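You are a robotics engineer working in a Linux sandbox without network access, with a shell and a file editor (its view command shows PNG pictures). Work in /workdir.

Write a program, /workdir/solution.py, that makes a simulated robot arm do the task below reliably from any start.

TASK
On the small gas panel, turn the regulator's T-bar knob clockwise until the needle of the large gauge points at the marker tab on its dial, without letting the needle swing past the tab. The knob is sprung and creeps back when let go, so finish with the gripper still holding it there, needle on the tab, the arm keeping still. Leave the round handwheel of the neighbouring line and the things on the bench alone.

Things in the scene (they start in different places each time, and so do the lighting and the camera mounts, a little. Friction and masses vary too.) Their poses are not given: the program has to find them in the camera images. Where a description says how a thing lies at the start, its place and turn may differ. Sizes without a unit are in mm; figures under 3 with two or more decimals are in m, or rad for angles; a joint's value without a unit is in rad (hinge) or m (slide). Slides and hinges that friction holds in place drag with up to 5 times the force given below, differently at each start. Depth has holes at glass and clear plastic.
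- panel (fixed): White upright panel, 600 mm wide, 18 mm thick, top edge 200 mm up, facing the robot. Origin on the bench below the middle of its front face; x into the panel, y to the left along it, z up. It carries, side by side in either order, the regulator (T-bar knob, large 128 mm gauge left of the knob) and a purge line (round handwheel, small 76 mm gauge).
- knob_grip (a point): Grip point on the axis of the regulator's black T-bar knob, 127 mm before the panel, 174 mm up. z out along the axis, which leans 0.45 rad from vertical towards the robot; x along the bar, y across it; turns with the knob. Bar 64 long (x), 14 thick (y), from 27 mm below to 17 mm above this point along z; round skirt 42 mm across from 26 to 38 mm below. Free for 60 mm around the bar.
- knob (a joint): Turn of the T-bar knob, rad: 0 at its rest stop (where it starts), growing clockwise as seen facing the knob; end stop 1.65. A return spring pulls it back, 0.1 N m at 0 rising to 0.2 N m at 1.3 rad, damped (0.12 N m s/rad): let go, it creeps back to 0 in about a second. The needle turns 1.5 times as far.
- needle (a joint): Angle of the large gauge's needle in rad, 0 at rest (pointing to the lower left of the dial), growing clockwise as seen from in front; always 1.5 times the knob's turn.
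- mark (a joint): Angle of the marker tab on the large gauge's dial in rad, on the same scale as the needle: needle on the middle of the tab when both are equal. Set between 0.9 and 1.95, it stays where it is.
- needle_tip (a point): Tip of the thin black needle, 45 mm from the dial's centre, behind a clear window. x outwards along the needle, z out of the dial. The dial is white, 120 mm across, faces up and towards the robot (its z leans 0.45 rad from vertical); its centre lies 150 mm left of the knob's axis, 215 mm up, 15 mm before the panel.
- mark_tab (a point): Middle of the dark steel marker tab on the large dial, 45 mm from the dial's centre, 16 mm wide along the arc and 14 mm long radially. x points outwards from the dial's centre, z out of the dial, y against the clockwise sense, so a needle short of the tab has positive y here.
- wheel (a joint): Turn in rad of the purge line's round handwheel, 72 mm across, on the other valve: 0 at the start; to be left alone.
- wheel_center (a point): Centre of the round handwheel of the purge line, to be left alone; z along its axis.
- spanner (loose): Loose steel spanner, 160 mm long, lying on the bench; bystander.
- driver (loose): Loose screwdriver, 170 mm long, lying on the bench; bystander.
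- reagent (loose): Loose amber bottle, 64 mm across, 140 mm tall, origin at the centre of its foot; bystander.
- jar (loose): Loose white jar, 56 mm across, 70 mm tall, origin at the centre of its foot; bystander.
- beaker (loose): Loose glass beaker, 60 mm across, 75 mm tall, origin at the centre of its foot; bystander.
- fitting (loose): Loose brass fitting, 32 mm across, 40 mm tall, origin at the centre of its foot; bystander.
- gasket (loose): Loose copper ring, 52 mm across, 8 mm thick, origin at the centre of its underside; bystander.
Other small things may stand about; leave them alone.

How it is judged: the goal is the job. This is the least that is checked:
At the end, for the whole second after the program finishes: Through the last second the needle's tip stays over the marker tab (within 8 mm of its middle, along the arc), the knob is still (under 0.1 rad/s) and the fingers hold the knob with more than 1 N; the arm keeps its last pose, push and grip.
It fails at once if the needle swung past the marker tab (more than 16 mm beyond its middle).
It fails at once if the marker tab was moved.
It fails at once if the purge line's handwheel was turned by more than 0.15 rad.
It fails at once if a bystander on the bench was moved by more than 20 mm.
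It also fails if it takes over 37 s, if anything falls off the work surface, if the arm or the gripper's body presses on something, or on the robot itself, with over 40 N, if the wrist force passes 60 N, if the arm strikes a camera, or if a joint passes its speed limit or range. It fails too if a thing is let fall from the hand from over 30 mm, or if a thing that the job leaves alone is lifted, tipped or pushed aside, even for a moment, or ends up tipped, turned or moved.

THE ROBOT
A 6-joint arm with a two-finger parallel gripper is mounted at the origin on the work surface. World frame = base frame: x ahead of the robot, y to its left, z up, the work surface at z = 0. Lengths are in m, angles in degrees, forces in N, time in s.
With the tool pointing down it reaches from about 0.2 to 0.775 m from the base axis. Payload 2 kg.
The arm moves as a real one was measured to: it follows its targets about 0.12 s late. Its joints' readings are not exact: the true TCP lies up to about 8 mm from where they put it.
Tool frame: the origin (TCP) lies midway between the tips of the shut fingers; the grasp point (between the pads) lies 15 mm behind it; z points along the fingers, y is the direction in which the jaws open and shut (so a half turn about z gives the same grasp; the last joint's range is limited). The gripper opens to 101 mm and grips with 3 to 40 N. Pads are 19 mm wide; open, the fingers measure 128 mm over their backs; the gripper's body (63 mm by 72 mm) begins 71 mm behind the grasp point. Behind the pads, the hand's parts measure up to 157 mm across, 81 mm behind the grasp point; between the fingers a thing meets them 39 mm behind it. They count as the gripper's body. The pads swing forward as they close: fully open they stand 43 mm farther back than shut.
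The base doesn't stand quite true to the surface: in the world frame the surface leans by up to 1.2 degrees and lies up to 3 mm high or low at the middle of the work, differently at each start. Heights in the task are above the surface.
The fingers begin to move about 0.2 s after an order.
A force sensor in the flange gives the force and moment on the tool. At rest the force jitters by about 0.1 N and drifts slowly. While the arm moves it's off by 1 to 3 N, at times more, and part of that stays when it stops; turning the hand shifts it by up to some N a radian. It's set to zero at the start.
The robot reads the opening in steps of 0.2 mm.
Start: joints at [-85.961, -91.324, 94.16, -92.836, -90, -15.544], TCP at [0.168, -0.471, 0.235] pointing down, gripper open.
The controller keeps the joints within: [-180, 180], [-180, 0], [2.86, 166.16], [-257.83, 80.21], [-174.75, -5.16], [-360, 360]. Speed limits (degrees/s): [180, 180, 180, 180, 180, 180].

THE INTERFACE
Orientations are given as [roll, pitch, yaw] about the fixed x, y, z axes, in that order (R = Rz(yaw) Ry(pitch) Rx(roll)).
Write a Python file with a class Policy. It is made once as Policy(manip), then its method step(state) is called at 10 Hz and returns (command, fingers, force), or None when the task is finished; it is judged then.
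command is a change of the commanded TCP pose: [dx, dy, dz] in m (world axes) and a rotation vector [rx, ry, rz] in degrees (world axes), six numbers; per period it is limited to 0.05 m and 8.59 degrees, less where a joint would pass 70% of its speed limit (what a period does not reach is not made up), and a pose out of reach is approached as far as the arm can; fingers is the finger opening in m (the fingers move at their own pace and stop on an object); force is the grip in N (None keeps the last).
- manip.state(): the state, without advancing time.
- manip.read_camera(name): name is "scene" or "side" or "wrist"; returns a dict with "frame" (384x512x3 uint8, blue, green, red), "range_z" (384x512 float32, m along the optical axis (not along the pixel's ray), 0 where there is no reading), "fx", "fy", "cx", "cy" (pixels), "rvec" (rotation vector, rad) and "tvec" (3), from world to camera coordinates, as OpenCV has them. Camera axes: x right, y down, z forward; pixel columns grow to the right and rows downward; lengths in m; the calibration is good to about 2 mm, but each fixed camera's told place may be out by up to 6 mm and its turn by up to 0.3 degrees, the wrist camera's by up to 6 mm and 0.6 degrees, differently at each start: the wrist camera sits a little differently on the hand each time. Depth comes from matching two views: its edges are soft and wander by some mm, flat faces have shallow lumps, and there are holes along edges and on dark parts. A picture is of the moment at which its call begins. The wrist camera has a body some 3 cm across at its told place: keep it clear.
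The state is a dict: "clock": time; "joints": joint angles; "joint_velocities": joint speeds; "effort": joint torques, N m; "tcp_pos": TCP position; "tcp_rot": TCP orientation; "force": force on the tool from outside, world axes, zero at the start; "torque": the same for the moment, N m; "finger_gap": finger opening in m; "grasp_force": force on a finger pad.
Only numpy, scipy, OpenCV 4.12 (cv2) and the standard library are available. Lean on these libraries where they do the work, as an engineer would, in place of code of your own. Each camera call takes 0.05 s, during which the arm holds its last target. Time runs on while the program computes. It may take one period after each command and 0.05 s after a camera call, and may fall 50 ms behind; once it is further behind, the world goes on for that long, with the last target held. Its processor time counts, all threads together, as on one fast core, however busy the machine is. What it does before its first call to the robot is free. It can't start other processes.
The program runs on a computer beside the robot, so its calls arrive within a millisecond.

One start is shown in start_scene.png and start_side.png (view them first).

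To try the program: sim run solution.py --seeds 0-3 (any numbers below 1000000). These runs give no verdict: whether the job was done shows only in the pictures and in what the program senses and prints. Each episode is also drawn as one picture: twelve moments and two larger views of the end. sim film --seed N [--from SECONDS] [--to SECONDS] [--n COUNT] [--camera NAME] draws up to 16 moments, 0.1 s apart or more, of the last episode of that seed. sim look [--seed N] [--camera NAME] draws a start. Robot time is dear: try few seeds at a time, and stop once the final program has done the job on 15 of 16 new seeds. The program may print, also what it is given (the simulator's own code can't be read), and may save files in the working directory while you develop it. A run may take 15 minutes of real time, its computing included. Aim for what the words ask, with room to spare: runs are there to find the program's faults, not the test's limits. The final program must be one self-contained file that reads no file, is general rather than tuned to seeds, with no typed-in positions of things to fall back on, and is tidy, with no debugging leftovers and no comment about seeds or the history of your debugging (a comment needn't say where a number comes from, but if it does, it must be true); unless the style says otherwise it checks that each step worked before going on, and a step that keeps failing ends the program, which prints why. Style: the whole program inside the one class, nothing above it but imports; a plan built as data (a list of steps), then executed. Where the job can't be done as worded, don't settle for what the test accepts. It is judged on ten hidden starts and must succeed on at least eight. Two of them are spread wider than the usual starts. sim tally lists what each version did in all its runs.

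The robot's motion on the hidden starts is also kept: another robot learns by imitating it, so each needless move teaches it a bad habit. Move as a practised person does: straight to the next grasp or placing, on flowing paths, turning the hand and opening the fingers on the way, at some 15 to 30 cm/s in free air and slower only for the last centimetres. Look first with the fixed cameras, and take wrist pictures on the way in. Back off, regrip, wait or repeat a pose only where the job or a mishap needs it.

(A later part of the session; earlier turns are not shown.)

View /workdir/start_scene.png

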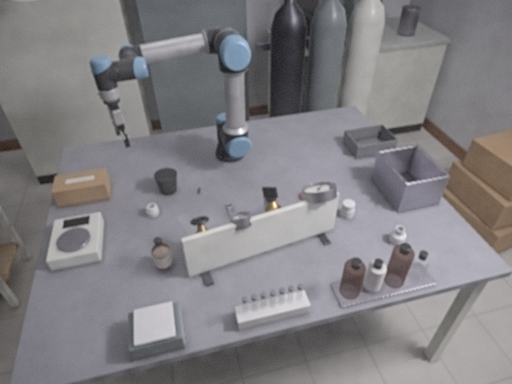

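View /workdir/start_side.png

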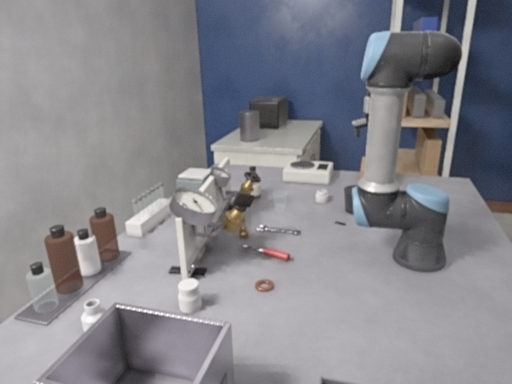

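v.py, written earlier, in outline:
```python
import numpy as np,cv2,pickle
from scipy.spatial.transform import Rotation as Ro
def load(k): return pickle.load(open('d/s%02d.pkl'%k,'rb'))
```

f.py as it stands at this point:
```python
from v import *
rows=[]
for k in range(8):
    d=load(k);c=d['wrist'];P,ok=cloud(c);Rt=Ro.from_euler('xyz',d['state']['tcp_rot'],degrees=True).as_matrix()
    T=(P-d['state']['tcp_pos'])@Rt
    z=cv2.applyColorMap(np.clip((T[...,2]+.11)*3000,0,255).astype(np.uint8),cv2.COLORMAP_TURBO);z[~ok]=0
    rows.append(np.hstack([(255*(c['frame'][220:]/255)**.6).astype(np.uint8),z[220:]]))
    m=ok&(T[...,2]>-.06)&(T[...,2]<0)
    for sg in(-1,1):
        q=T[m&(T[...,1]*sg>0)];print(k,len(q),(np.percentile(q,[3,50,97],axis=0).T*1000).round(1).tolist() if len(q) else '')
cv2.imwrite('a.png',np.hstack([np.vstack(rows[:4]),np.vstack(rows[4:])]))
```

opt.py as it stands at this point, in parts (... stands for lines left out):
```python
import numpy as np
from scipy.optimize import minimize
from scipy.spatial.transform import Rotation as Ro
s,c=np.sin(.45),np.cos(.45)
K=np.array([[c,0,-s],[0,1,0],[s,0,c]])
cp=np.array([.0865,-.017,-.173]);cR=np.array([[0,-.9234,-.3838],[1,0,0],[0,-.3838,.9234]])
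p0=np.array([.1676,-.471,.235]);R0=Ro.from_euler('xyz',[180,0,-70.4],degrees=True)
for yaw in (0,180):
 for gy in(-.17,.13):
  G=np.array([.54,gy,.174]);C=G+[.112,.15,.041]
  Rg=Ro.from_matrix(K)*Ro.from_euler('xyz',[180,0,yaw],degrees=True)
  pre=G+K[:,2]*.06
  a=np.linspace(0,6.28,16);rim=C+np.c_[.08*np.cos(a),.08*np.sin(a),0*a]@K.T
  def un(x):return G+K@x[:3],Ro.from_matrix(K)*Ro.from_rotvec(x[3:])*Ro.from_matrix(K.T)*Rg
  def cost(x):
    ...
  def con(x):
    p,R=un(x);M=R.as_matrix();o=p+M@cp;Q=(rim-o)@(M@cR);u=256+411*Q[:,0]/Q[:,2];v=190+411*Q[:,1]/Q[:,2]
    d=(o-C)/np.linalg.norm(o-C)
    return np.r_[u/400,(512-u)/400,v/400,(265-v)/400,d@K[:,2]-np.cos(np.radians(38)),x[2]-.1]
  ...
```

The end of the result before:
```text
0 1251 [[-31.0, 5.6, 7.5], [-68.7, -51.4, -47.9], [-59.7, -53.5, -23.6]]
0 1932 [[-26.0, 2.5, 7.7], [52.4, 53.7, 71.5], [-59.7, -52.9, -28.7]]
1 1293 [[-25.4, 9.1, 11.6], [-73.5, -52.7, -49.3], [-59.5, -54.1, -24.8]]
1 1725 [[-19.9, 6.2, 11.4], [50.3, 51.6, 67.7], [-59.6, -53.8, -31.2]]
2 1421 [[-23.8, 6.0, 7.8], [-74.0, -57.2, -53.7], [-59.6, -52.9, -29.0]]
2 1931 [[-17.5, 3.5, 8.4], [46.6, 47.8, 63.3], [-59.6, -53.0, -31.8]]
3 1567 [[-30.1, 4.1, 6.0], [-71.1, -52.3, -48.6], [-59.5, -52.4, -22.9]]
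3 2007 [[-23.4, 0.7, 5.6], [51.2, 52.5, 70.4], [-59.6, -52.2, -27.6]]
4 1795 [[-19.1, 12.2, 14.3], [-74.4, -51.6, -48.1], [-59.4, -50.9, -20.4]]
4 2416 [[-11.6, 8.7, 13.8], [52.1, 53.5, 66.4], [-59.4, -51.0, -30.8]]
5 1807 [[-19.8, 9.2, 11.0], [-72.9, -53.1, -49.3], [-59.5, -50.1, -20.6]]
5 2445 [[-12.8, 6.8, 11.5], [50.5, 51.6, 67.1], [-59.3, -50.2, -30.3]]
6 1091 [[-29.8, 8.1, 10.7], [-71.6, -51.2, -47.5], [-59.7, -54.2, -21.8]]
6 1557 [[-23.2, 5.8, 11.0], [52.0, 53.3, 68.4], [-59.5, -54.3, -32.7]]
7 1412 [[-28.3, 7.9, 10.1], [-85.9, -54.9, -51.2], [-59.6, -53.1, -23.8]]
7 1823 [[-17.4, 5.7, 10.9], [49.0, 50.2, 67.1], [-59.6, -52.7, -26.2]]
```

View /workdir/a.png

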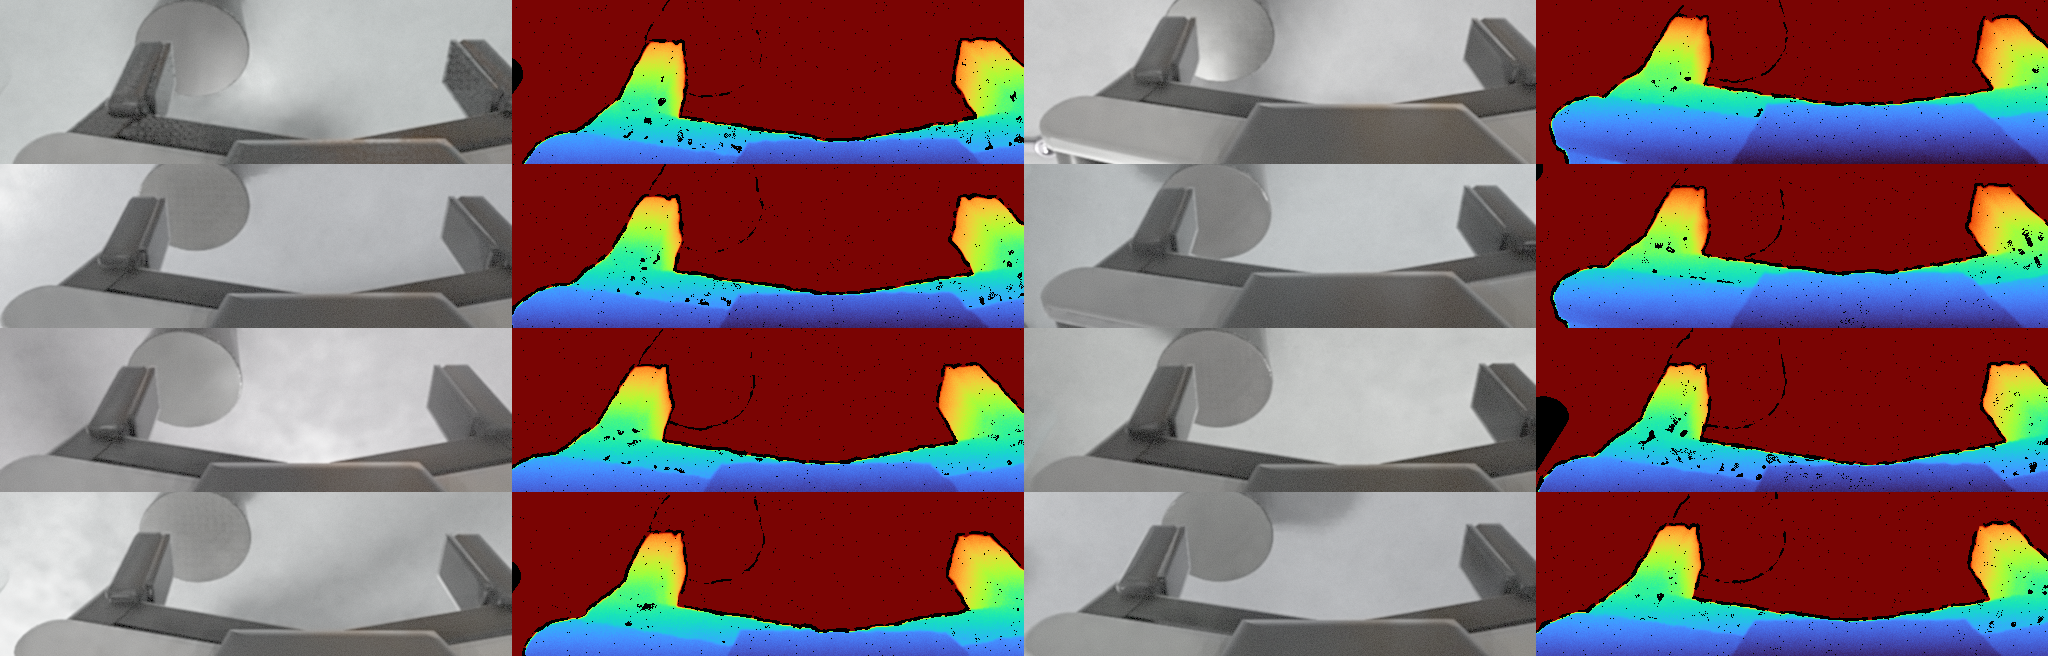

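```bash
cd /workdir; cat > f.py <<'E'
from v import *
for k in range(8):
    d=load(k);c=d['wrist'];P,ok=cloud(c);Rt=Ro.from_euler('xyz',d['state']['tcp_rot'],degrees=True).as_matrix()
    T=((P-d['state']['tcp_pos'])@Rt)[ok]*1000
    T=T[(T[:,2]>-68)&(T[:,2]<-30)&(abs(T[:,0])<25)&(abs(T[:,1])<75)]
    out=[]
    for sg in(-1,1):
        q=T[T[:,1]*sg>0]
        zt=np.percentile(q[:,2],98);q=q[(q[:,2]>zt-20)]
        xf=np.percentile(q[:,0],85)
        inner=q[(q[:,0]<xf-3)&(q[:,0]>xf-15)]
        yi=np.median(inner[:,1]); front=q[(q[:,1]-yi)*sg>3]
        out.append([np.median(front[:,0]),xf,yi,zt,len(inner),np.percentile(inner[:,0],2)])
    print(k,np.round(out,1).tolist(),np.mean(out,0).round(1))
E
python3 f.py
cat > ex.py <<'E'
import numpy as np,cv2,pickle,os
from scipy.spatial.transform import Rotation as Ro
E
sed -n '3,/return o,R,y1/p' pan.py >> ex.py
cat >> ex.py <<'E'
class Policy:
    def __init__(s,m): s.m=m;s.g=None;s.log=[]
    def step(s,st):
        s.st=st
        if s.g is None:s.g=s.run()
        return next(s.g,None)
    def snap(s,tag,names=('wrist',)):
        st=s.m.state();s.log.append(dict(tag=tag,state=st,**{n:s.m.read_camera(n) for n in names}))
    def glide(s,p,R,v1,T,gap):
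        p0,R0,v0=s.p,s.R,s.v;n=round(T/.1)
        w=(R*R0.inv()).as_rotvec()
        for i in range(1,n+1):
            t=i/n;h=3*t*t-2*t**3
            q=p0+(p-p0)*h+T*v0*(t-2*t*t+t**3)+T*v1*(t**3-t*t);Q=Ro.from_rotvec(w*h)*R0
            c=np.r_[q-s.p,(Q*s.R.inv()).as_rotvec(degrees=True)];s.p,s.R=q,Q
            yield c,gap,40
            print(round(s.st['clock'],2),((s.st['tcp_pos']-s.p)*1000).round(1),round(s.st['finger_gap'],4),s.st['force'].round(1),s.st['joints'].round())
        s.v=v1
    def run(s):
        s.p=s.st['tcp_pos'];s.R=Ro.from_euler('xyz',s.st['tcp_rot'],degrees=True);s.v=np.zeros(3)
        s.snap('start',('scene','side','wrist'))
        o,R,y=find(s.log[0]['scene'],s.log[0]['side'],1)
        K=Ro.from_matrix(R)*Ro.from_euler('y',-.45);G=o+R@[-.127,y-.15,.174];z=K.apply([0,0,1]);F=Ro.from_euler('x',np.pi)
        s.log[0].update(K=K.as_matrix(),G=G)
        p=G+K.apply([0,-.015,.11]);T=round(np.linalg.norm(p-s.p)/.23,1)
        yield from s.glide(p,K*Ro.from_rotvec([13,-11,-24],degrees=True)*F,K.apply([0,.04,-.06]),T,.101)
        s.snap('look')
        yield from s.glide(G+z*.04,K*F,0*z,.9,.045)
        s.snap('hover')
        yield from s.glide(G+z*.04,K*F,0*z,.5,.045)
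        s.snap('still',('wrist','side'))
        pickle.dump(s.log,open('d/e_%d.pkl'%(G[1]*1e4),'wb'))
E
sim run ex.py --seeds 0-3; ls d pics
```

```text
0 [[6.8, 7.1, -48.3, -40.2, 296.0, -7.7], [7.1, 7.2, 53.1, -42.5, 867.0, -7.6]] [  7.    7.1   2.4 -41.4 581.5  -7.6]
1 [[10.9, 11.1, -50.0, -39.8, 358.0, -3.7], [10.8, 10.9, 51.0, -42.5, 801.0, -3.8]] [ 1.090e+01  1.100e+01  5.000e-01 -4.110e+01  5.795e+02 -3.800e+00]
2 [[7.1, 7.4, -54.1, -40.1, 402.0, -7.4], [7.7, 7.8, 47.2, -41.2, 782.0, -6.9]] [  7.4   7.6  -3.4 -40.6 592.   -7.1]
3 [[5.3, 5.5, -49.1, -39.4, 405.0, -9.2], [4.9, 5.1, 52.0, -40.9, 794.0, -9.6]] [  5.1   5.3   1.5 -40.1 599.5  -9.4]
4 [[13.6, 13.9, -48.6, -37.5, 407.0, -0.9], [13.1, 13.2, 52.9, -38.0, 817.0, -1.6]] [ 13.4  13.5   2.1 -37.7 612.   -1.3]
5 [[10.3, 10.6, -50.1, -36.0, 359.0, -4.2], [11.0, 11.0, 51.2, -37.4, 821.0, -3.6]] [ 10.7  10.8   0.6 -36.7 590.   -3.9]
6 [[10.1, 10.3, -48.1, -42.3, 377.0, -4.5], [10.4, 10.5, 52.8, -43.4, 815.0, -4.3]] [ 10.2  10.4   2.4 -42.9 596.   -4.4]
7 [[9.5, 9.7, -51.6, -41.6, 430.0, -4.8], [10.3, 10.3, 49.6, -40.9, 754.0, -4.4]] [  9.9  10.   -1.  -41.3 592.   -4.6]
seed 0: ran (6.05 s)
  peaks (forces smoothed over 0.04 s; joint_speed as a share of its limit): {'wrist_N': 0.67, 'joint_speed': 0.36}
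  printed:
    yaw -11.2 [0.654 0.049 0.015] len 0.579 y0 0.226 y1 0.230 532 35 0.114 -0.0133 [-0.006   0.0152  0.0187]
    0.25 [-0.8 -1.6 -0.3] 0.1008 [-0.2 -0.4 -0.2] [-86. -91.  94. -93. -90. -16.]
    0.35 [-2.5 -5.  -1. ] 0.1008 [-0.3  0.4  0.3] [-86. -92.  94. -93. -90. -16.]
    0.45 [-4.5 -8.7 -1.7] 0.1008 [-0.2 -0.5  0.2] [-86. -92.  95. -93. -89. -16.]
    0.55 [ -6.3 -12.3  -2.3] 0.1008 [-0.6 -0.2 -1.2] [-86. -94.  96. -93. -89. -16.]
    0.65 [ -8.  -15.6  -2.8] 0.1008 [-0.8  0.7  0.1] [-85. -95.  97. -93. -88. -17.]
    0.75 [ -9.5 -18.7  -3.3] 0.1008 [-2.  -1.1  0.6] [-85. -97.  99. -92. -87. -17.]
    0.85 [-10.9 -21.4  -3.7] 0.1008 [-0.3 -1.4 -0. ] [-84. -99. 100. -92. -86. -18.]
    0.95 [-12.2 -23.9  -4. ] 0.1008 [-1.4 -1.2 -0.9] [ -84. -102.  102.  -92.  -85.  -18.]
    1.05 [-13.2 -26.1  -4.2] 0.1008 [-0.9 -0.1 -0.1] [ -83. -105.  104.  -91.  -83.  -19.]
    1.15 [-14.2 -28.   -4.4] 0.1008 [-0.4 -0.1 -0.3] [ -82. -108.  106.  -90.  -82.  -19.]
    1.25 [-15.  -29.7  -4.5] 0.1008 [-1.6 -0.2 -0.1] [ -81. -111.  107.  -90.  -80.  -19.]
    1.35 [-15.7 -31.   -4.6] 0.1008 [-2.   0.8 -2. ] [ -80. -114.  109.  -89.  -78.  -20.]
    1.45 [-16.2 -32.2  -4.6] 0.1008 [-1.8 -1.4 -0.5] [ -78. -117.  111.  -88.  -77.  -19.]
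    1.55 [-16.5 -33.   -4.6] 0.1008 [-1.9  0.9 -0.2] [ -76. -121.  112.  -87.  -75.  -19.]
    1.65 [-16.7 -33.6  -4.5] 0.1008 [-1.6  1.1  0.5] [ -73. -124.  114.  -87.  -73.  -18.]
    1.75 [-16.8 -33.9  -4.4] 0.1008 [-2.3  1.  -1.1] [ -70. -126.  115.  -87.  -72.  -16.]
    1.85 [-16.8 -34.   -4.2] 0.1008 [-1.3 -0.3 -1.2] [ -66. -129.  116.  -88.  -70.  -14.]
    1.95 [-16.7 -33.8  -4. ] 0.1008 [-0.8 -0.  -1.4] [ -62. -131.  118.  -90.  -69.  -11.]
    2.05 [-16.5 -33.4  -3.7] 0.1008 [-1.  -0.  -0.6] [ -57. -132.  119.  -93.  -69.   -6.]
    2.15 [-16.2 -32.6  -3.3] 0.1008 [-3.6  0.8 -1.4] [ -51. -132.  120.  -96.  -69.   -2.]
    2.25 [-15.7 -31.5  -2.9] 0.1008 [-2.5 -0.3  0. ] [ -44. -132.  121. -101.  -70.    3.]
    2.35 [-15.2 -30.1  -2.3] 0.1008 [-2.9 -0.3 -1.6] [ -38. -132.  122. -106.  -71.    9.]
    2.45 [-14.5 -28.3  -1.6] 0.1008 [-3.5  0.8 -1.6] [ -31. -130.  123. -111.  -73.   13.]
    2.55 [-13.6 -26.2  -0.8] 0.1008 [-3.4 -0.3 -1.3] [ -25. -129.  124. -116.  -74.   18.]
    2.65 [-12.5 -23.7   0.1] 0.1008 [-3.1 -0.3 -1.3] [ -20. -127.  124. -121.  -76.   22.]
    2.75 [-11.3 -21.    0.9] 0.1008 [-3.   0.6 -2.4] [ -15. -125.  125. -125.  -78.   25.]
    2.85 [-10.  -17.9   1.9] 0.1008 [-3.3 -1.3 -0.9] [ -12. -123.  125. -129.  -80.   27.]
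    2.95 [ -8.6 -14.6   2.9] 0.1008 [-3.2 -0.2 -0.9] [  -8. -121.  125. -132.  -82.   29.]
    3.05 [ -7.  -11.1   3.9] 0.1008 [-3.4 -1.1 -1. ] [  -6. -119.  125. -135.  -83.   31.]
    3.15 [-5.2 -7.2  5. ] 0.1008 [-3.4 -0.2 -2.1] [  -4. -117.  125. -137.  -84.   32.]
    3.3 [-3.7 -3.3  5.8] 0.1008 [-4.1 -0.8 -1.8] [  -3. -116.  125. -139.  -85.   32.]
    3.4 [-4.7 -2.9  8.3] 0.1008 [-4.8 -1.  -1.1] [  -2. -115.  125. -139.  -85.   32.]
    3.5 [-5.2 -2.3  9.8] 0.0946 [-3.7 -0.2 -2.4] [  -1. -113.  124. -139.  -86.   31.]
    3.6 [-5.3 -1.7 10.4] 0.0847 [-5.3 -1.  -3.1] [   0. -111.  123. -138.  -88.   29.]
    3.7 [-5.2 -1.1 10.4] 0.0716 [-4.8 -1.6 -1.8] [   2. -108.  121. -136.  -90.   26.]
    3.8 [-4.7 -0.7  9.6] 0.0559 [-4.7 -1.9 -1.8] [   3. -106.  119. -134.  -91.   23.]
    3.9 [-3.9 -0.4  8. ] 0.0451 [-5.2 -2.2 -3.4] [   4. -103.  117. -132.  -93.   21.]
    4.0 [-2.7 -0.1  5.7] 0.0451 [-6.4 -1.2 -2.8] [   5. -101.  115. -130.  -95.   19.]
    4.1 [-1.3  0.   2.8] 0.0451 [-5.6 -2.6 -2.8] [   6. -100.  114. -129.  -96.   17.]
    4.25 [-0.1  0.1  0.3] 0.0451 [-5.7 -2.5 -2.3] [   6.  -99.  113. -129.  -97.   16.]
    4.35 [-0.  0.  0.] 0.0451 [-6.1 -2.7 -2.9] [   6.  -99.  113. -128.  -97.   16.]
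    4.45 [-0.  0. -0.] 0.0451 [-6.2 -2.3 -3. ] [   6.  -99.  113. -128.  -97.   16.]
    4.55 [-0.  0.  0.] 0.0451 [-6.1 -2.4 -2.7] [   6.  -99.  113. -128.  -97.   16.]
    4.65 [-0.  0.  0.] 0.0451 [-6.  -2.3 -2.9] [   6.  -99.  113. -128.  -97.   16.]
seed 1: ran (5.15 s)
  peaks (forces smoothed over 0.04 s; joint_speed as a share of its limit): {'wrist_N': 0.73, 'joint_speed': 0.18}
  printed:
    yaw 10.5 [ 0.683  0.088 -0.007] len 0.587 y0 -0.070 y1 -0.070 469 63 0.127 0.0008 [-0.016   0.003   0.0033]
    0.25 [-2.  -1.4 -0.4] 0.1008 [-0.1 -0.  -0.6] [-86. -91.  94. -93. -90. -16.]
    0.35 [-6.5 -4.5 -1.2] 0.1008 [-0.3 -0.   0.3] [-86. -92.  94. -93. -90. -16.]
    0.45 [-11.1  -7.9  -2.1] 0.1008 [-0.7 -0.1  0.3] [-85. -92.  95. -93. -89. -17.]
    0.55 [-15.4 -11.   -2.8] 0.1008 [0.1 1.2 0.9] [-85. -93.  95. -93. -88. -18.]
    0.65 [-19.2 -13.8  -3.4] 0.1008 [-0.1  0.4 -0.9] [-84. -94.  96. -92. -86. -19.]
    0.75 [-22.4 -16.2  -3.9] 0.1008 [ 0.3  1.1 -1.8] [-83. -95.  97. -92. -84. -21.]
    0.85 [-25.  -18.2  -4.2] 0.1008 [-0.9  0.  -0.1] [-82. -96.  98. -92. -82. -22.]
    0.95 [-27.1 -19.9  -4.4] 0.1008 [0.2 0.8 0.6] [-81. -98.  99. -92. -80. -24.]
    1.05 [-28.7 -21.3  -4.5] 0.1008 [-1.3  0.7  2. ] [-79. -99.  99. -92. -77. -26.]
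    1.15 [-29.8 -22.2  -4.5] 0.1008 [-1.5  0.4 -0.9] [ -77. -100.  100.  -92.  -74.  -28.]
    1.25 [-30.3 -22.8  -4.3] 0.1008 [-0.1  1.5  1.5] [ -75. -100.  101.  -92.  -71.  -30.]
    1.35 [-30.3 -23.   -4. ] 0.1008 [-0.4  1.7  1.9] [ -73. -101.  102.  -93.  -69.  -32.]
    1.45 [-29.7 -22.9  -3.5] 0.1008 [1.5 3.2 0.7] [ -71. -101.  103.  -94.  -66.  -34.]
    1.55 [-28.6 -22.3  -3. ] 0.1008 [-0.5  3.   1.8] [ -68. -101.  103.  -95.  -63.  -35.]
    1.65 [-27.1 -21.4  -2.3] 0.1008 [-1.3  4.1  1.2] [ -66. -101.  104.  -96.  -61.  -37.]
    1.75 [-24.9 -20.1  -1.4] 0.1008 [-1.1  3.   1.1] [ -63. -100.  104.  -98.  -58.  -38.]
    1.85 [-22.3 -18.4  -0.4] 0.1008 [0.1 3.3 4.4] [ -61.  -99.  105. -100.  -56.  -39.]
    1.95 [-19.1 -16.3   0.7] 0.1008 [0.6 3.6 1.3] [ -59.  -98.  105. -102.  -54.  -39.]
    2.05 [-15.4 -13.9   1.9] 0.1008 [-0.7  3.1  2.3] [ -57.  -98.  105. -104.  -53.  -40.]
    2.15 [-11.1 -11.1   3.3] 0.1008 [-0.5  4.3  1.7] [ -56.  -97.  106. -105.  -52.  -40.]
    2.25 [-6.3 -7.9  4.7] 0.1008 [0.4 3.6 1.7] [ -54.  -97.  106. -107.  -51.  -40.]
    2.4 [-2.6 -4.4  5.8] 0.1008 [-1.   2.5  3.1] [ -53.  -96.  107. -109.  -51.  -39.]
    2.5 [-3.3 -4.4  8.2] 0.1008 [-1.   3.4  2.3] [ -53.  -96.  108. -110.  -52.  -39.]
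    2.6 [-4.  -3.9  9.6] 0.0946 [-1.6  3.8  2.4] [ -51.  -96.  108. -112.  -54.  -39.]
    2.7 [-4.5 -3.4 10.2] 0.0847 [-1.1  3.   3. ] [ -49.  -95.  108. -114.  -56.  -40.]
    2.8 [-4.6 -2.8 10.1] 0.0716 [-1.   3.9  3.3] [ -47.  -94.  108. -116.  -59.  -41.]
    2.9 [-4.3 -2.1  9.2] 0.0559 [-1.2  5.1  2. ] [ -45.  -93.  108. -118.  -62.  -42.]
    3.0 [-3.6 -1.5  7.8] 0.0451 [-1.4  4.9  1.9] [ -42.  -93.  108. -120.  -65.  -43.]
    3.1 [-2.6 -0.9  5.6] 0.0451 [-0.6  5.6  1.7] [ -40.  -92.  108. -121.  -68.  -45.]
    3.2 [-1.3 -0.3  2.7] 0.0451 [0.4 6.2 1.3] [ -39.  -91.  108. -123.  -70.  -45.]
    3.35 [-0.1  0.2  0.3] 0.0451 [-1.   5.6  1.8] [ -38.  -91.  108. -123.  -71.  -46.]
    3.45 [-0.   0.1  0. ] 0.0451 [-0.9  6.4  2. ] [ -38.  -91.  108. -123.  -71.  -46.]
    3.55 [0. 0. 0.] 0.0451 [-0.4  6.4  2. ] [ -38.  -91.  108. -123.  -71.  -46.]
    3.65 [0. 0. 0.] 0.0451 [-0.7  6.2  1.8] [ -38.  -91.  108. -123.  -71.  -46.]
    3.75 [0. 0. 0.] 0.0451 [-0.3  6.3  1.7] [ -38.  -91.  108. -123.  -71.  -46.]
seed 2: ran (5.25 s)
  peaks (forces smoothed over 0.04 s; joint_speed as a share of its limit): {'wrist_N': 0.72, 'joint_speed': 0.21}
  printed:
    yaw -9.2 [ 0.694  0.115 -0.   ] len 0.583 y0 -0.070 y1 -0.066 555 104 0.124 -0.0038 [ 0.0034  0.0192 -0.0048]
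    0.25 [-1.4 -1.8 -0.4] 0.1008 [ 0.2 -0.7  0.1] [-86. -91.  94. -93. -90. -16.]
    0.35 [-4.6 -5.5 -1.3] 0.1008 [-0.6 -1.  -0.4] [-86. -92.  94. -93. -90. -16.]
    0.45 [-7.9 -9.6 -2. ] 0.1008 [-0.  -0.9 -0.7] [-86. -93.  95. -93. -89. -16.]
    0.55 [-11.  -13.4  -2.7] 0.1008 [-0.  -0.   0.4] [-85. -94.  96. -93. -88. -17.]
    0.65 [-13.8 -16.8  -3.2] 0.1008 [-1.2  0.4  0.1] [-85. -96.  98. -93. -87. -18.]
    0.75 [-16.1 -19.7  -3.6] 0.1008 [ 0.3 -0.9 -0.4] [-85. -98.  99. -93. -85. -19.]
    0.85 [-18.2 -22.2  -3.9] 0.1008 [-0.1 -0.3  0.3] [ -84. -100.  101.  -93.  -83.  -20.]
    0.95 [-19.8 -24.3  -4.1] 0.1008 [-0.4 -0.   0.7] [ -83. -103.  103.  -93.  -81.  -21.]
    1.05 [-21.1 -26.   -4.2] 0.1008 [-0.  -0.7  0.6] [ -82. -105.  105.  -93.  -78.  -22.]
    1.15 [-22.  -27.2  -4.2] 0.1008 [-0.6 -0.8  2.1] [ -81. -108.  107.  -93.  -76.  -24.]
    1.25 [-22.6 -28.   -4.1] 0.1008 [-0.4 -0.5 -0.3] [ -80. -111.  109.  -93.  -73.  -24.]
    1.35 [-22.8 -28.4  -3.9] 0.1008 [-1.6 -0.1 -0.9] [ -78. -113.  111.  -93.  -70.  -25.]
    1.45 [-22.7 -28.4  -3.6] 0.1008 [-0.2  0.7 -0.9] [ -76. -115.  113.  -94.  -68.  -25.]
    1.55 [-22.3 -27.9  -3.1] 0.1008 [ 0.   1.1 -0.3] [ -74. -118.  115.  -95.  -65.  -25.]
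    1.65 [-21.5 -27.   -2.6] 0.1008 [-0.7  0.8  0.6] [ -71. -119.  117.  -96.  -63.  -25.]
    1.75 [-20.4 -25.7  -1.9] 0.1008 [-0.5 -0.5  0.3] [ -69. -121.  118.  -99.  -61.  -24.]
    1.85 [-18.9 -23.9  -1.1] 0.1008 [-0.3  0.9  0.2] [ -66. -122.  120. -101.  -59.  -23.]
    1.95 [-17.1 -21.6  -0.2] 0.1008 [-2.2  1.   0.7] [ -63. -122.  122. -105.  -58.  -21.]
    2.05 [-15.  -18.9   0.9] 0.1008 [-0.3  0.1  1.2] [ -60. -122.  123. -108.  -57.  -19.]
    2.15 [-12.5 -15.6   2. ] 0.1008 [-0.9  0.5  0.6] [ -57. -122.  125. -112.  -56.  -18.]
    2.25 [ -9.7 -11.9   3.3] 0.1008 [-1.7  0.5  1.2] [ -55. -122.  126. -115.  -56.  -16.]
    2.35 [-6.5 -7.8  4.7] 0.1008 [-0.5  1.6  1.1] [ -53. -122.  127. -118.  -56.  -14.]
    2.5 [-3.8 -3.6  5.7] 0.1008 [-1.1  0.6  1. ] [ -51. -121.  128. -121.  -56.  -13.]
    2.6 [-4.7 -3.2  8.2] 0.1008 [-0.9  0.6  1.5] [ -50. -120.  128. -122.  -57.  -12.]
    2.7 [-5.4 -2.5  9.6] 0.0946 [-1.3  0.5  1.1] [ -47. -118.  128. -124.  -59.  -12.]
    2.8 [-5.6 -1.9 10.2] 0.0847 [-1.6  1.  -0.3] [ -44. -116.  127. -126.  -63.  -12.]
    2.9 [-5.5 -1.3 10.1] 0.0716 [-1.6  2.1  0.5] [ -41. -114.  126. -127.  -66.  -13.]
    3.0 [-5.  -0.9  9.3] 0.0559 [-0.4  0.9  1.5] [ -38. -112.  125. -128.  -70.  -15.]
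    3.1 [-4.2 -0.5  7.8] 0.0451 [-0.2  1.9  0.3] [ -35. -110.  124. -129.  -74.  -16.]
    3.2 [-3.  -0.2  5.6] 0.0451 [-0.9  1.4  0.9] [ -33. -108.  123. -129.  -77.  -17.]
    3.3 [-1.4  0.1  2.7] 0.0451 [-0.1  1.2  0.8] [ -31. -107.  122. -130.  -79.  -18.]
    3.45 [-0.1  0.1  0.2] 0.0451 [-0.8  1.8  0.5] [ -30. -106.  122. -130.  -80.  -19.]
    3.55 [-0.   0.1  0. ] 0.0451 [-0.4  1.3  0.9] [ -30. -106.  122. -130.  -80.  -19.]
    3.65 [-0.  0. -0.] 0.0451 [-0.6  1.3  0.8] [ -30. -106.  122. -130.  -80.  -19.]
    3.75 [-0.  0.  0.] 0.0451 [-0.7  1.5  1.1] [ -30. -106.  122. -130.  -80.  -19.]
    3.85 [-0.  0. -0.] 0.0451 [-0.6  1.5  1.1] [ -30. -106.  122. -130.  -80.  -19.]
seed 3: ran (5.05 s)
  peaks (forces smoothed over 0.04 s; joint_speed as a share of its limit): {'wrist_N': 0.74, 'joint_speed': 0.2}
  printed:
    yaw 2.0 [ 0.693  0.062 -0.001] len 0.588 y0 -0.066 y1 -0.065 455 89 0.127 0.0042 [ 0.0212  0.0047 -0.0157]
    0.25 [-2.  -1.6 -0.4] 0.1008 [-0.6  0.1 -0.3] [-86. -91.  94. -93. -90. -16.]
    0.35 [-6.3 -5.1 -1.3] 0.1008 [-0.6 -0.7 -1.2] [-86. -92.  94. -93. -90. -16.]
    0.45 [-10.9  -8.7  -2.3] 0.1008 [-1.  -0.8 -0.7] [-86. -92.  95. -93. -89. -17.]
    0.55 [-15.  -12.1  -3. ] 0.1008 [-0.2 -0.2  0.4] [-85. -93.  96. -93. -87. -18.]
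    0.65 [-18.6 -15.1  -3.6] 0.1008 [-0.2 -0.3 -0. ] [-85. -95.  97. -93. -86. -19.]
    0.75 [-21.6 -17.7  -4.1] 0.1008 [-0.6 -0.2  0. ] [-84. -96.  98. -93. -84. -21.]
    0.85 [-24.1 -19.8  -4.4] 0.1008 [-0.5  2.2 -1.1] [-83. -98.  99. -93. -81. -23.]
    0.95 [-26.1 -21.5  -4.6] 0.1008 [-0.4  0.  -0.6] [ -82. -100.  101.  -93.  -78.  -24.]
    1.05 [-27.4 -22.8  -4.6] 0.1008 [-0.9  0.8 -2. ] [ -80. -102.  102.  -93.  -75.  -26.]
    1.15 [-28.3 -23.7  -4.5] 0.1008 [-1.3  0.3 -0.5] [ -79. -103.  104.  -93.  -72.  -28.]
    1.25 [-28.5 -24.1  -4.3] 0.1008 [-1.4 -0.4  0.5] [ -77. -105.  105.  -94.  -69.  -30.]
    1.35 [-28.3 -24.1  -3.9] 0.1008 [-1.3 -0.7  1.6] [ -75. -106.  107.  -95.  -66.  -32.]
    1.45 [-27.5 -23.7  -3.4] 0.1008 [ 0.6 -0.4  0.4] [ -73. -106.  108.  -96.  -63.  -33.]
    1.55 [-26.2 -22.8  -2.7] 0.1008 [-0.6 -1.5 -0.4] [ -71. -107.  109.  -98.  -60.  -34.]
    1.65 [-24.3 -21.5  -1.8] 0.1008 [-2.3  0.2  0.5] [ -69. -107.  111. -100.  -58.  -35.]
    1.75 [-22.  -19.7  -0.8] 0.1008 [-0.4 -0.7  1. ] [ -66. -107.  112. -102.  -56.  -35.]
    1.85 [-19.  -17.4   0.3] 0.1008 [-1.4 -1.3  0.2] [ -64. -107.  113. -104.  -54.  -36.]
    1.95 [-15.6 -14.7   1.6] 0.1008 [-0.5 -1.7  0. ] [ -62. -106.  114. -107.  -52.  -36.]
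    2.05 [-11.6 -11.5   3. ] 0.1008 [-2.2  0.3 -0.2] [ -61. -106.  115. -109.  -51.  -35.]
    2.15 [-7.  -7.9  4.5] 0.1008 [-1.7  0.4  0.5] [ -59. -106.  116. -112.  -50.  -35.]
    2.3 [-3.4 -4.1  5.7] 0.1008 [-1.  -0.3  0.1] [ -58. -105.  117. -114.  -50.  -34.]
    2.4 [-4.2 -3.9  8.2] 0.1008 [-1.8 -0.6  1.2] [ -57. -105.  117. -115.  -51.  -34.]
    2.5 [-5.  -3.3  9.4] 0.0946 [-1.8 -0.7 -0.2] [ -55. -104.  117. -117.  -53.  -34.]
    2.6 [-5.3 -2.7 10. ] 0.0847 [-1.4  0.2 -1.1] [ -53. -103.  117. -119.  -55.  -34.]
    2.7 [-5.3 -2.1  9.9] 0.0716 [-1.1  0.4 -1.6] [ -50. -102.  117. -121.  -59.  -35.]
    2.8 [-4.9 -1.5  9.1] 0.0559 [-1.5 -0.7 -0.8] [ -48. -101.  116. -123.  -62.  -36.]
    2.9 [-4.2 -1.   7.6] 0.0451 [-2.   0.3 -1.5] [ -45. -100.  116. -125.  -66.  -37.]
    3.0 [-3.  -0.5  5.5] 0.0451 [-2.1  0.  -1.1] [ -43.  -99.  115. -126.  -69.  -38.]
    3.1 [-1.4 -0.1  2.7] 0.0451 [-2.5 -0.2 -0.8] [ -41.  -98.  115. -127.  -71.  -39.]
    3.25 [-0.1  0.2  0.3] 0.0451 [-1.6 -0.1 -0.8] [ -41.  -98.  115. -128.  -72.  -39.]
    3.35 [-0.   0.1  0. ] 0.0451 [-2.  -0.1 -0.6] [ -40.  -97.  115. -128.  -72.  -39.]
    3.45 [-0.  0.  0.] 0.0451 [-2.1 -0.3 -0.6] [ -40.  -97.  115. -128.  -72.  -39.]
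    3.55 [-0.  0. -0.] 0.0451 [-2.1 -0.1 -0.3] [ -40.  -97.  115. -128.  -72.  -39.]
    3.65 [-0.  0. -0.] 0.0451 [-2.  -0.3 -0.6] [ -40.  -97.  115. -128.  -72.  -39.]
seed 0 drawn, picture: /workdir/pics/film_12_0.png
seed 1 drawn, picture: /workdir/pics/film_12_1.png
seed 2 drawn, picture: /workdir/pics/film_12_2.png
seed 3 drawn, picture: /workdir/pics/film_12_3.png
4 run
d:
e_-1516.pkl
e_-1586.pkl
e_-812.pkl
e_1499.pkl
s00.pkl
s01.pkl
s02.pkl
s03.pkl
s04.pkl
s05.pkl
s06.pkl
s07.pkl

pics:
film_12_0.png
film_12_1.png
film_12_2.png
film_12_3.png
```

```bash
cd /workdir; cat > g.py <<'E'
import glob,pickle,cv2,numpy as np
rows=[]
for f in sorted(glob.glob('d/e_*.pkl')):
    L=pickle.load(open(f,'rb'));r=[]
    for e in L[1:3]:
        c=e['wrist'];z=cv2.applyColorMap(np.clip((c['range_z']-.12)*900,0,255).astype(np.uint8),cv2.COLORMAP_TURBO);z[c['range_z']==0]=0
        r+=[c['frame'],z]
    rows.append(np.hstack(r))
cv2.imwrite('a.png',np.vstack(rows))
E
python3 g.py
```

View /workdir/a.png

View /workdir/pics/film_12_0.png

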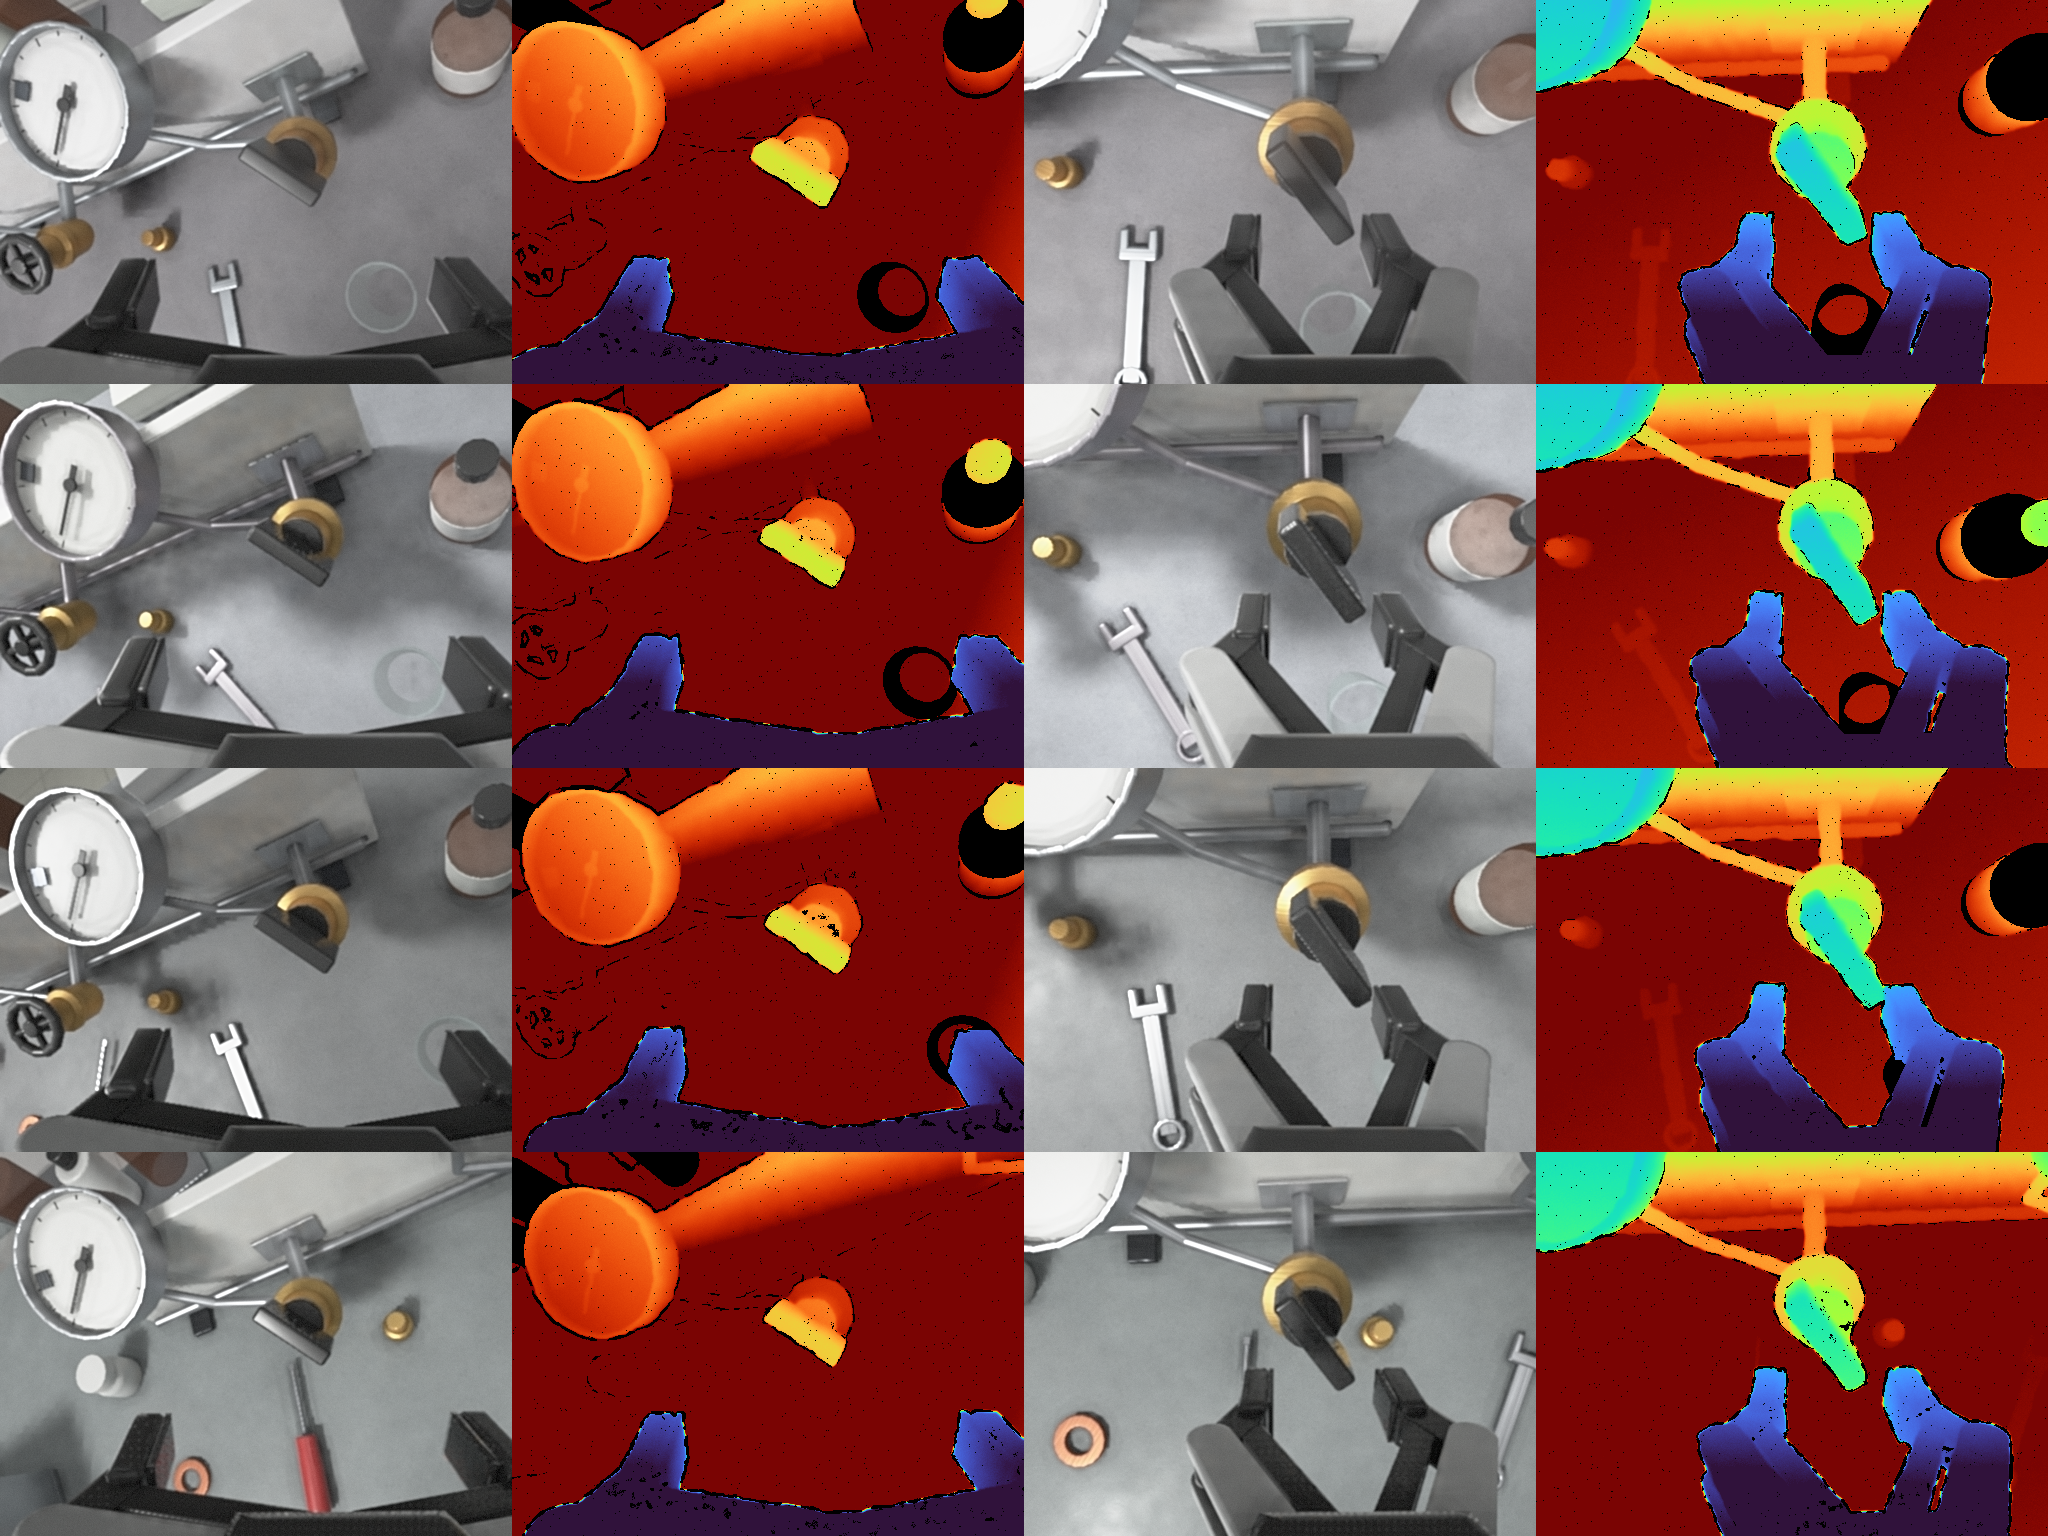

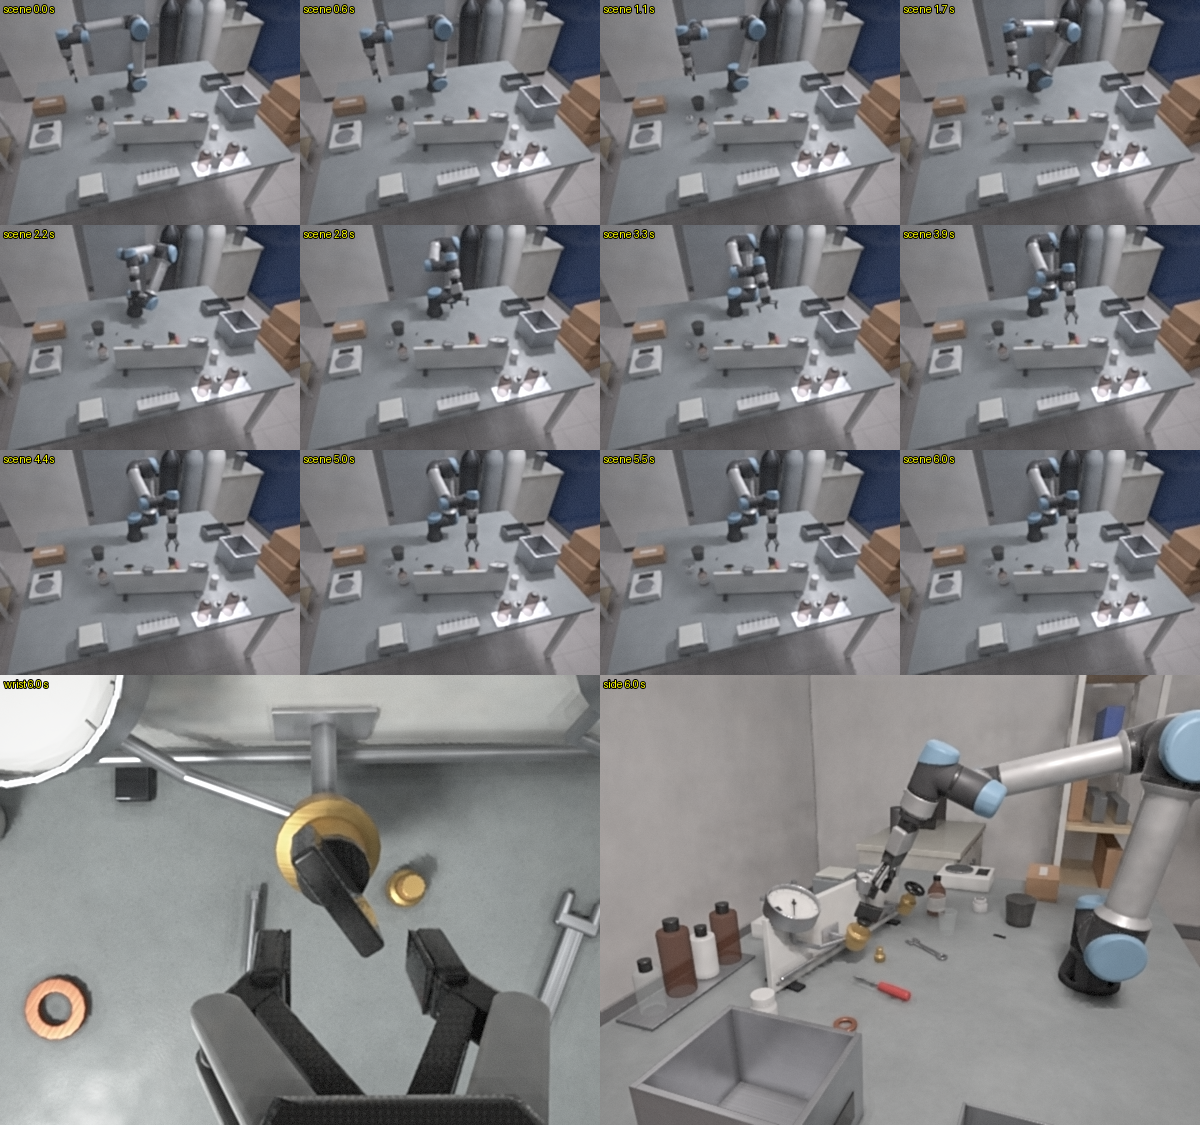

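```bash
cd /workdir; sed -i 's/for yaw in (0,180)/for yaw in (30,-150)/' opt.py; python3 opt.py; sed -e 's/(265-v)/(345-v)/; s/u\/400,(512-u)/(u-175)\/400,(435-u)/; s/(30,-150)/(-150,)/; s/radians(38)/radians(42)/' opt.py > o2.py; python3 o2.py
cat > g.py <<'E'
import glob,pickle,cv2,numpy as np
from v import cloud
rows=[]
for f in sorted(glob.glob('d/e_*.pkl')):
    L=pickle.load(open(f,'rb'));K,G=L[0]['K'],L[0]['G'];C=G+K@[.1187,.15,-.012]
    c=L[1]['wrist'];P,ok=cloud(c);Q=(P-C)@K
    m=ok&(np.hypot(Q[...,0],Q[...,1])<.04)&(abs(Q[...,2])<.04)
    q=Q[m];co=np.linalg.lstsq(np.c_[q[:,:2],np.ones(len(q))],q[:,2],rcond=None)[0];print(co)
    g=(100-np.arange(200))*.0008
    X,Y=np.meshgrid(g,g,indexing='ij');W=C+np.stack([X,Y,co[0]*X+co[1]*Y+co[2]],-1)@K.T
    uv=cv2.projectPoints(W.reshape(-1,3),c['rvec'],c['tvec'],np.array([[c['fx'],0,c['cx']],[0,c['fy'],c['cy']],[0,0,1]]),None)[0].reshape(200,200,2).astype('f4')
    im=cv2.remap(c['frame'],uv,None,cv2.INTER_CUBIC)
    h=(Q[...,2]-co[0]*Q[...,0]-co[1]*Q[...,1]-co[2])
    hh=cv2.applyColorMap(cv2.remap(np.clip(h*1e4+60,0,255).astype('u1'),uv,None,cv2.INTER_LINEAR),cv2.COLORMAP_TURBO)
    rows.append(cv2.resize(np.vstack([im,hh]),None,fx=2.4,fy=2.4,interpolation=cv2.INTER_CUBIC))
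cv2.imwrite('a.png',np.hstack(rows))
E
python3 g.py
```

View /workdir/a.png

```text
30 -0.17 [ 0.    -0.024  0.1  ] [ 17. -13. -48.] cost 0.838 direct 0.7279773259908338 [ 0.497 -0.194  0.264] [ 0.69  0.17 -0.71] [ 70.  52. 103.]
30 0.13 [ 0.012 -0.035  0.103] [ 17. -12. -43.] cost 1.069 direct 0.9627606899983636 [0.506 0.095 0.272] [ 0.67  0.19 -0.72] [ 73.  48. 103.]
-150 -0.17 [0.014 0.009 0.213] [ 7. -8.  7.] cost 0.842 direct 0.6761946974016481 [ 0.46  -0.161  0.372] [ 0.55  0.14 -0.82] [78. 13. 83.]
-150 0.13 [ 0.043 -0.018  0.213] [ 7. -7.  5.] cost 1.078 direct 0.9109780614091779 [0.486 0.112 0.384] [ 0.53  0.13 -0.84] [79. 11. 83.]
-150 -0.17 [-0.008 -0.014  0.165] [ 4. -3.  4.] cost 0.749 direct 0.6761946974016481 [ 0.461 -0.184  0.319] [ 0.47  0.07 -0.88] [79.  6. 83.]
-150 0.13 [ 0.015 -0.032  0.161] [ 3. -2.  3.] cost 0.986 direct 0.9109780614091779 [0.483 0.098 0.325] [ 0.46  0.05 -0.88] [80.  5. 83.]
[ 0.00530417 -0.00131934  0.00973795]
[ 0.00636242 -0.00092326  0.01025208]
[ 0.00703963 -0.00797772  0.00250776]
[ 0.01360559  0.00913637 -0.00328613]
```

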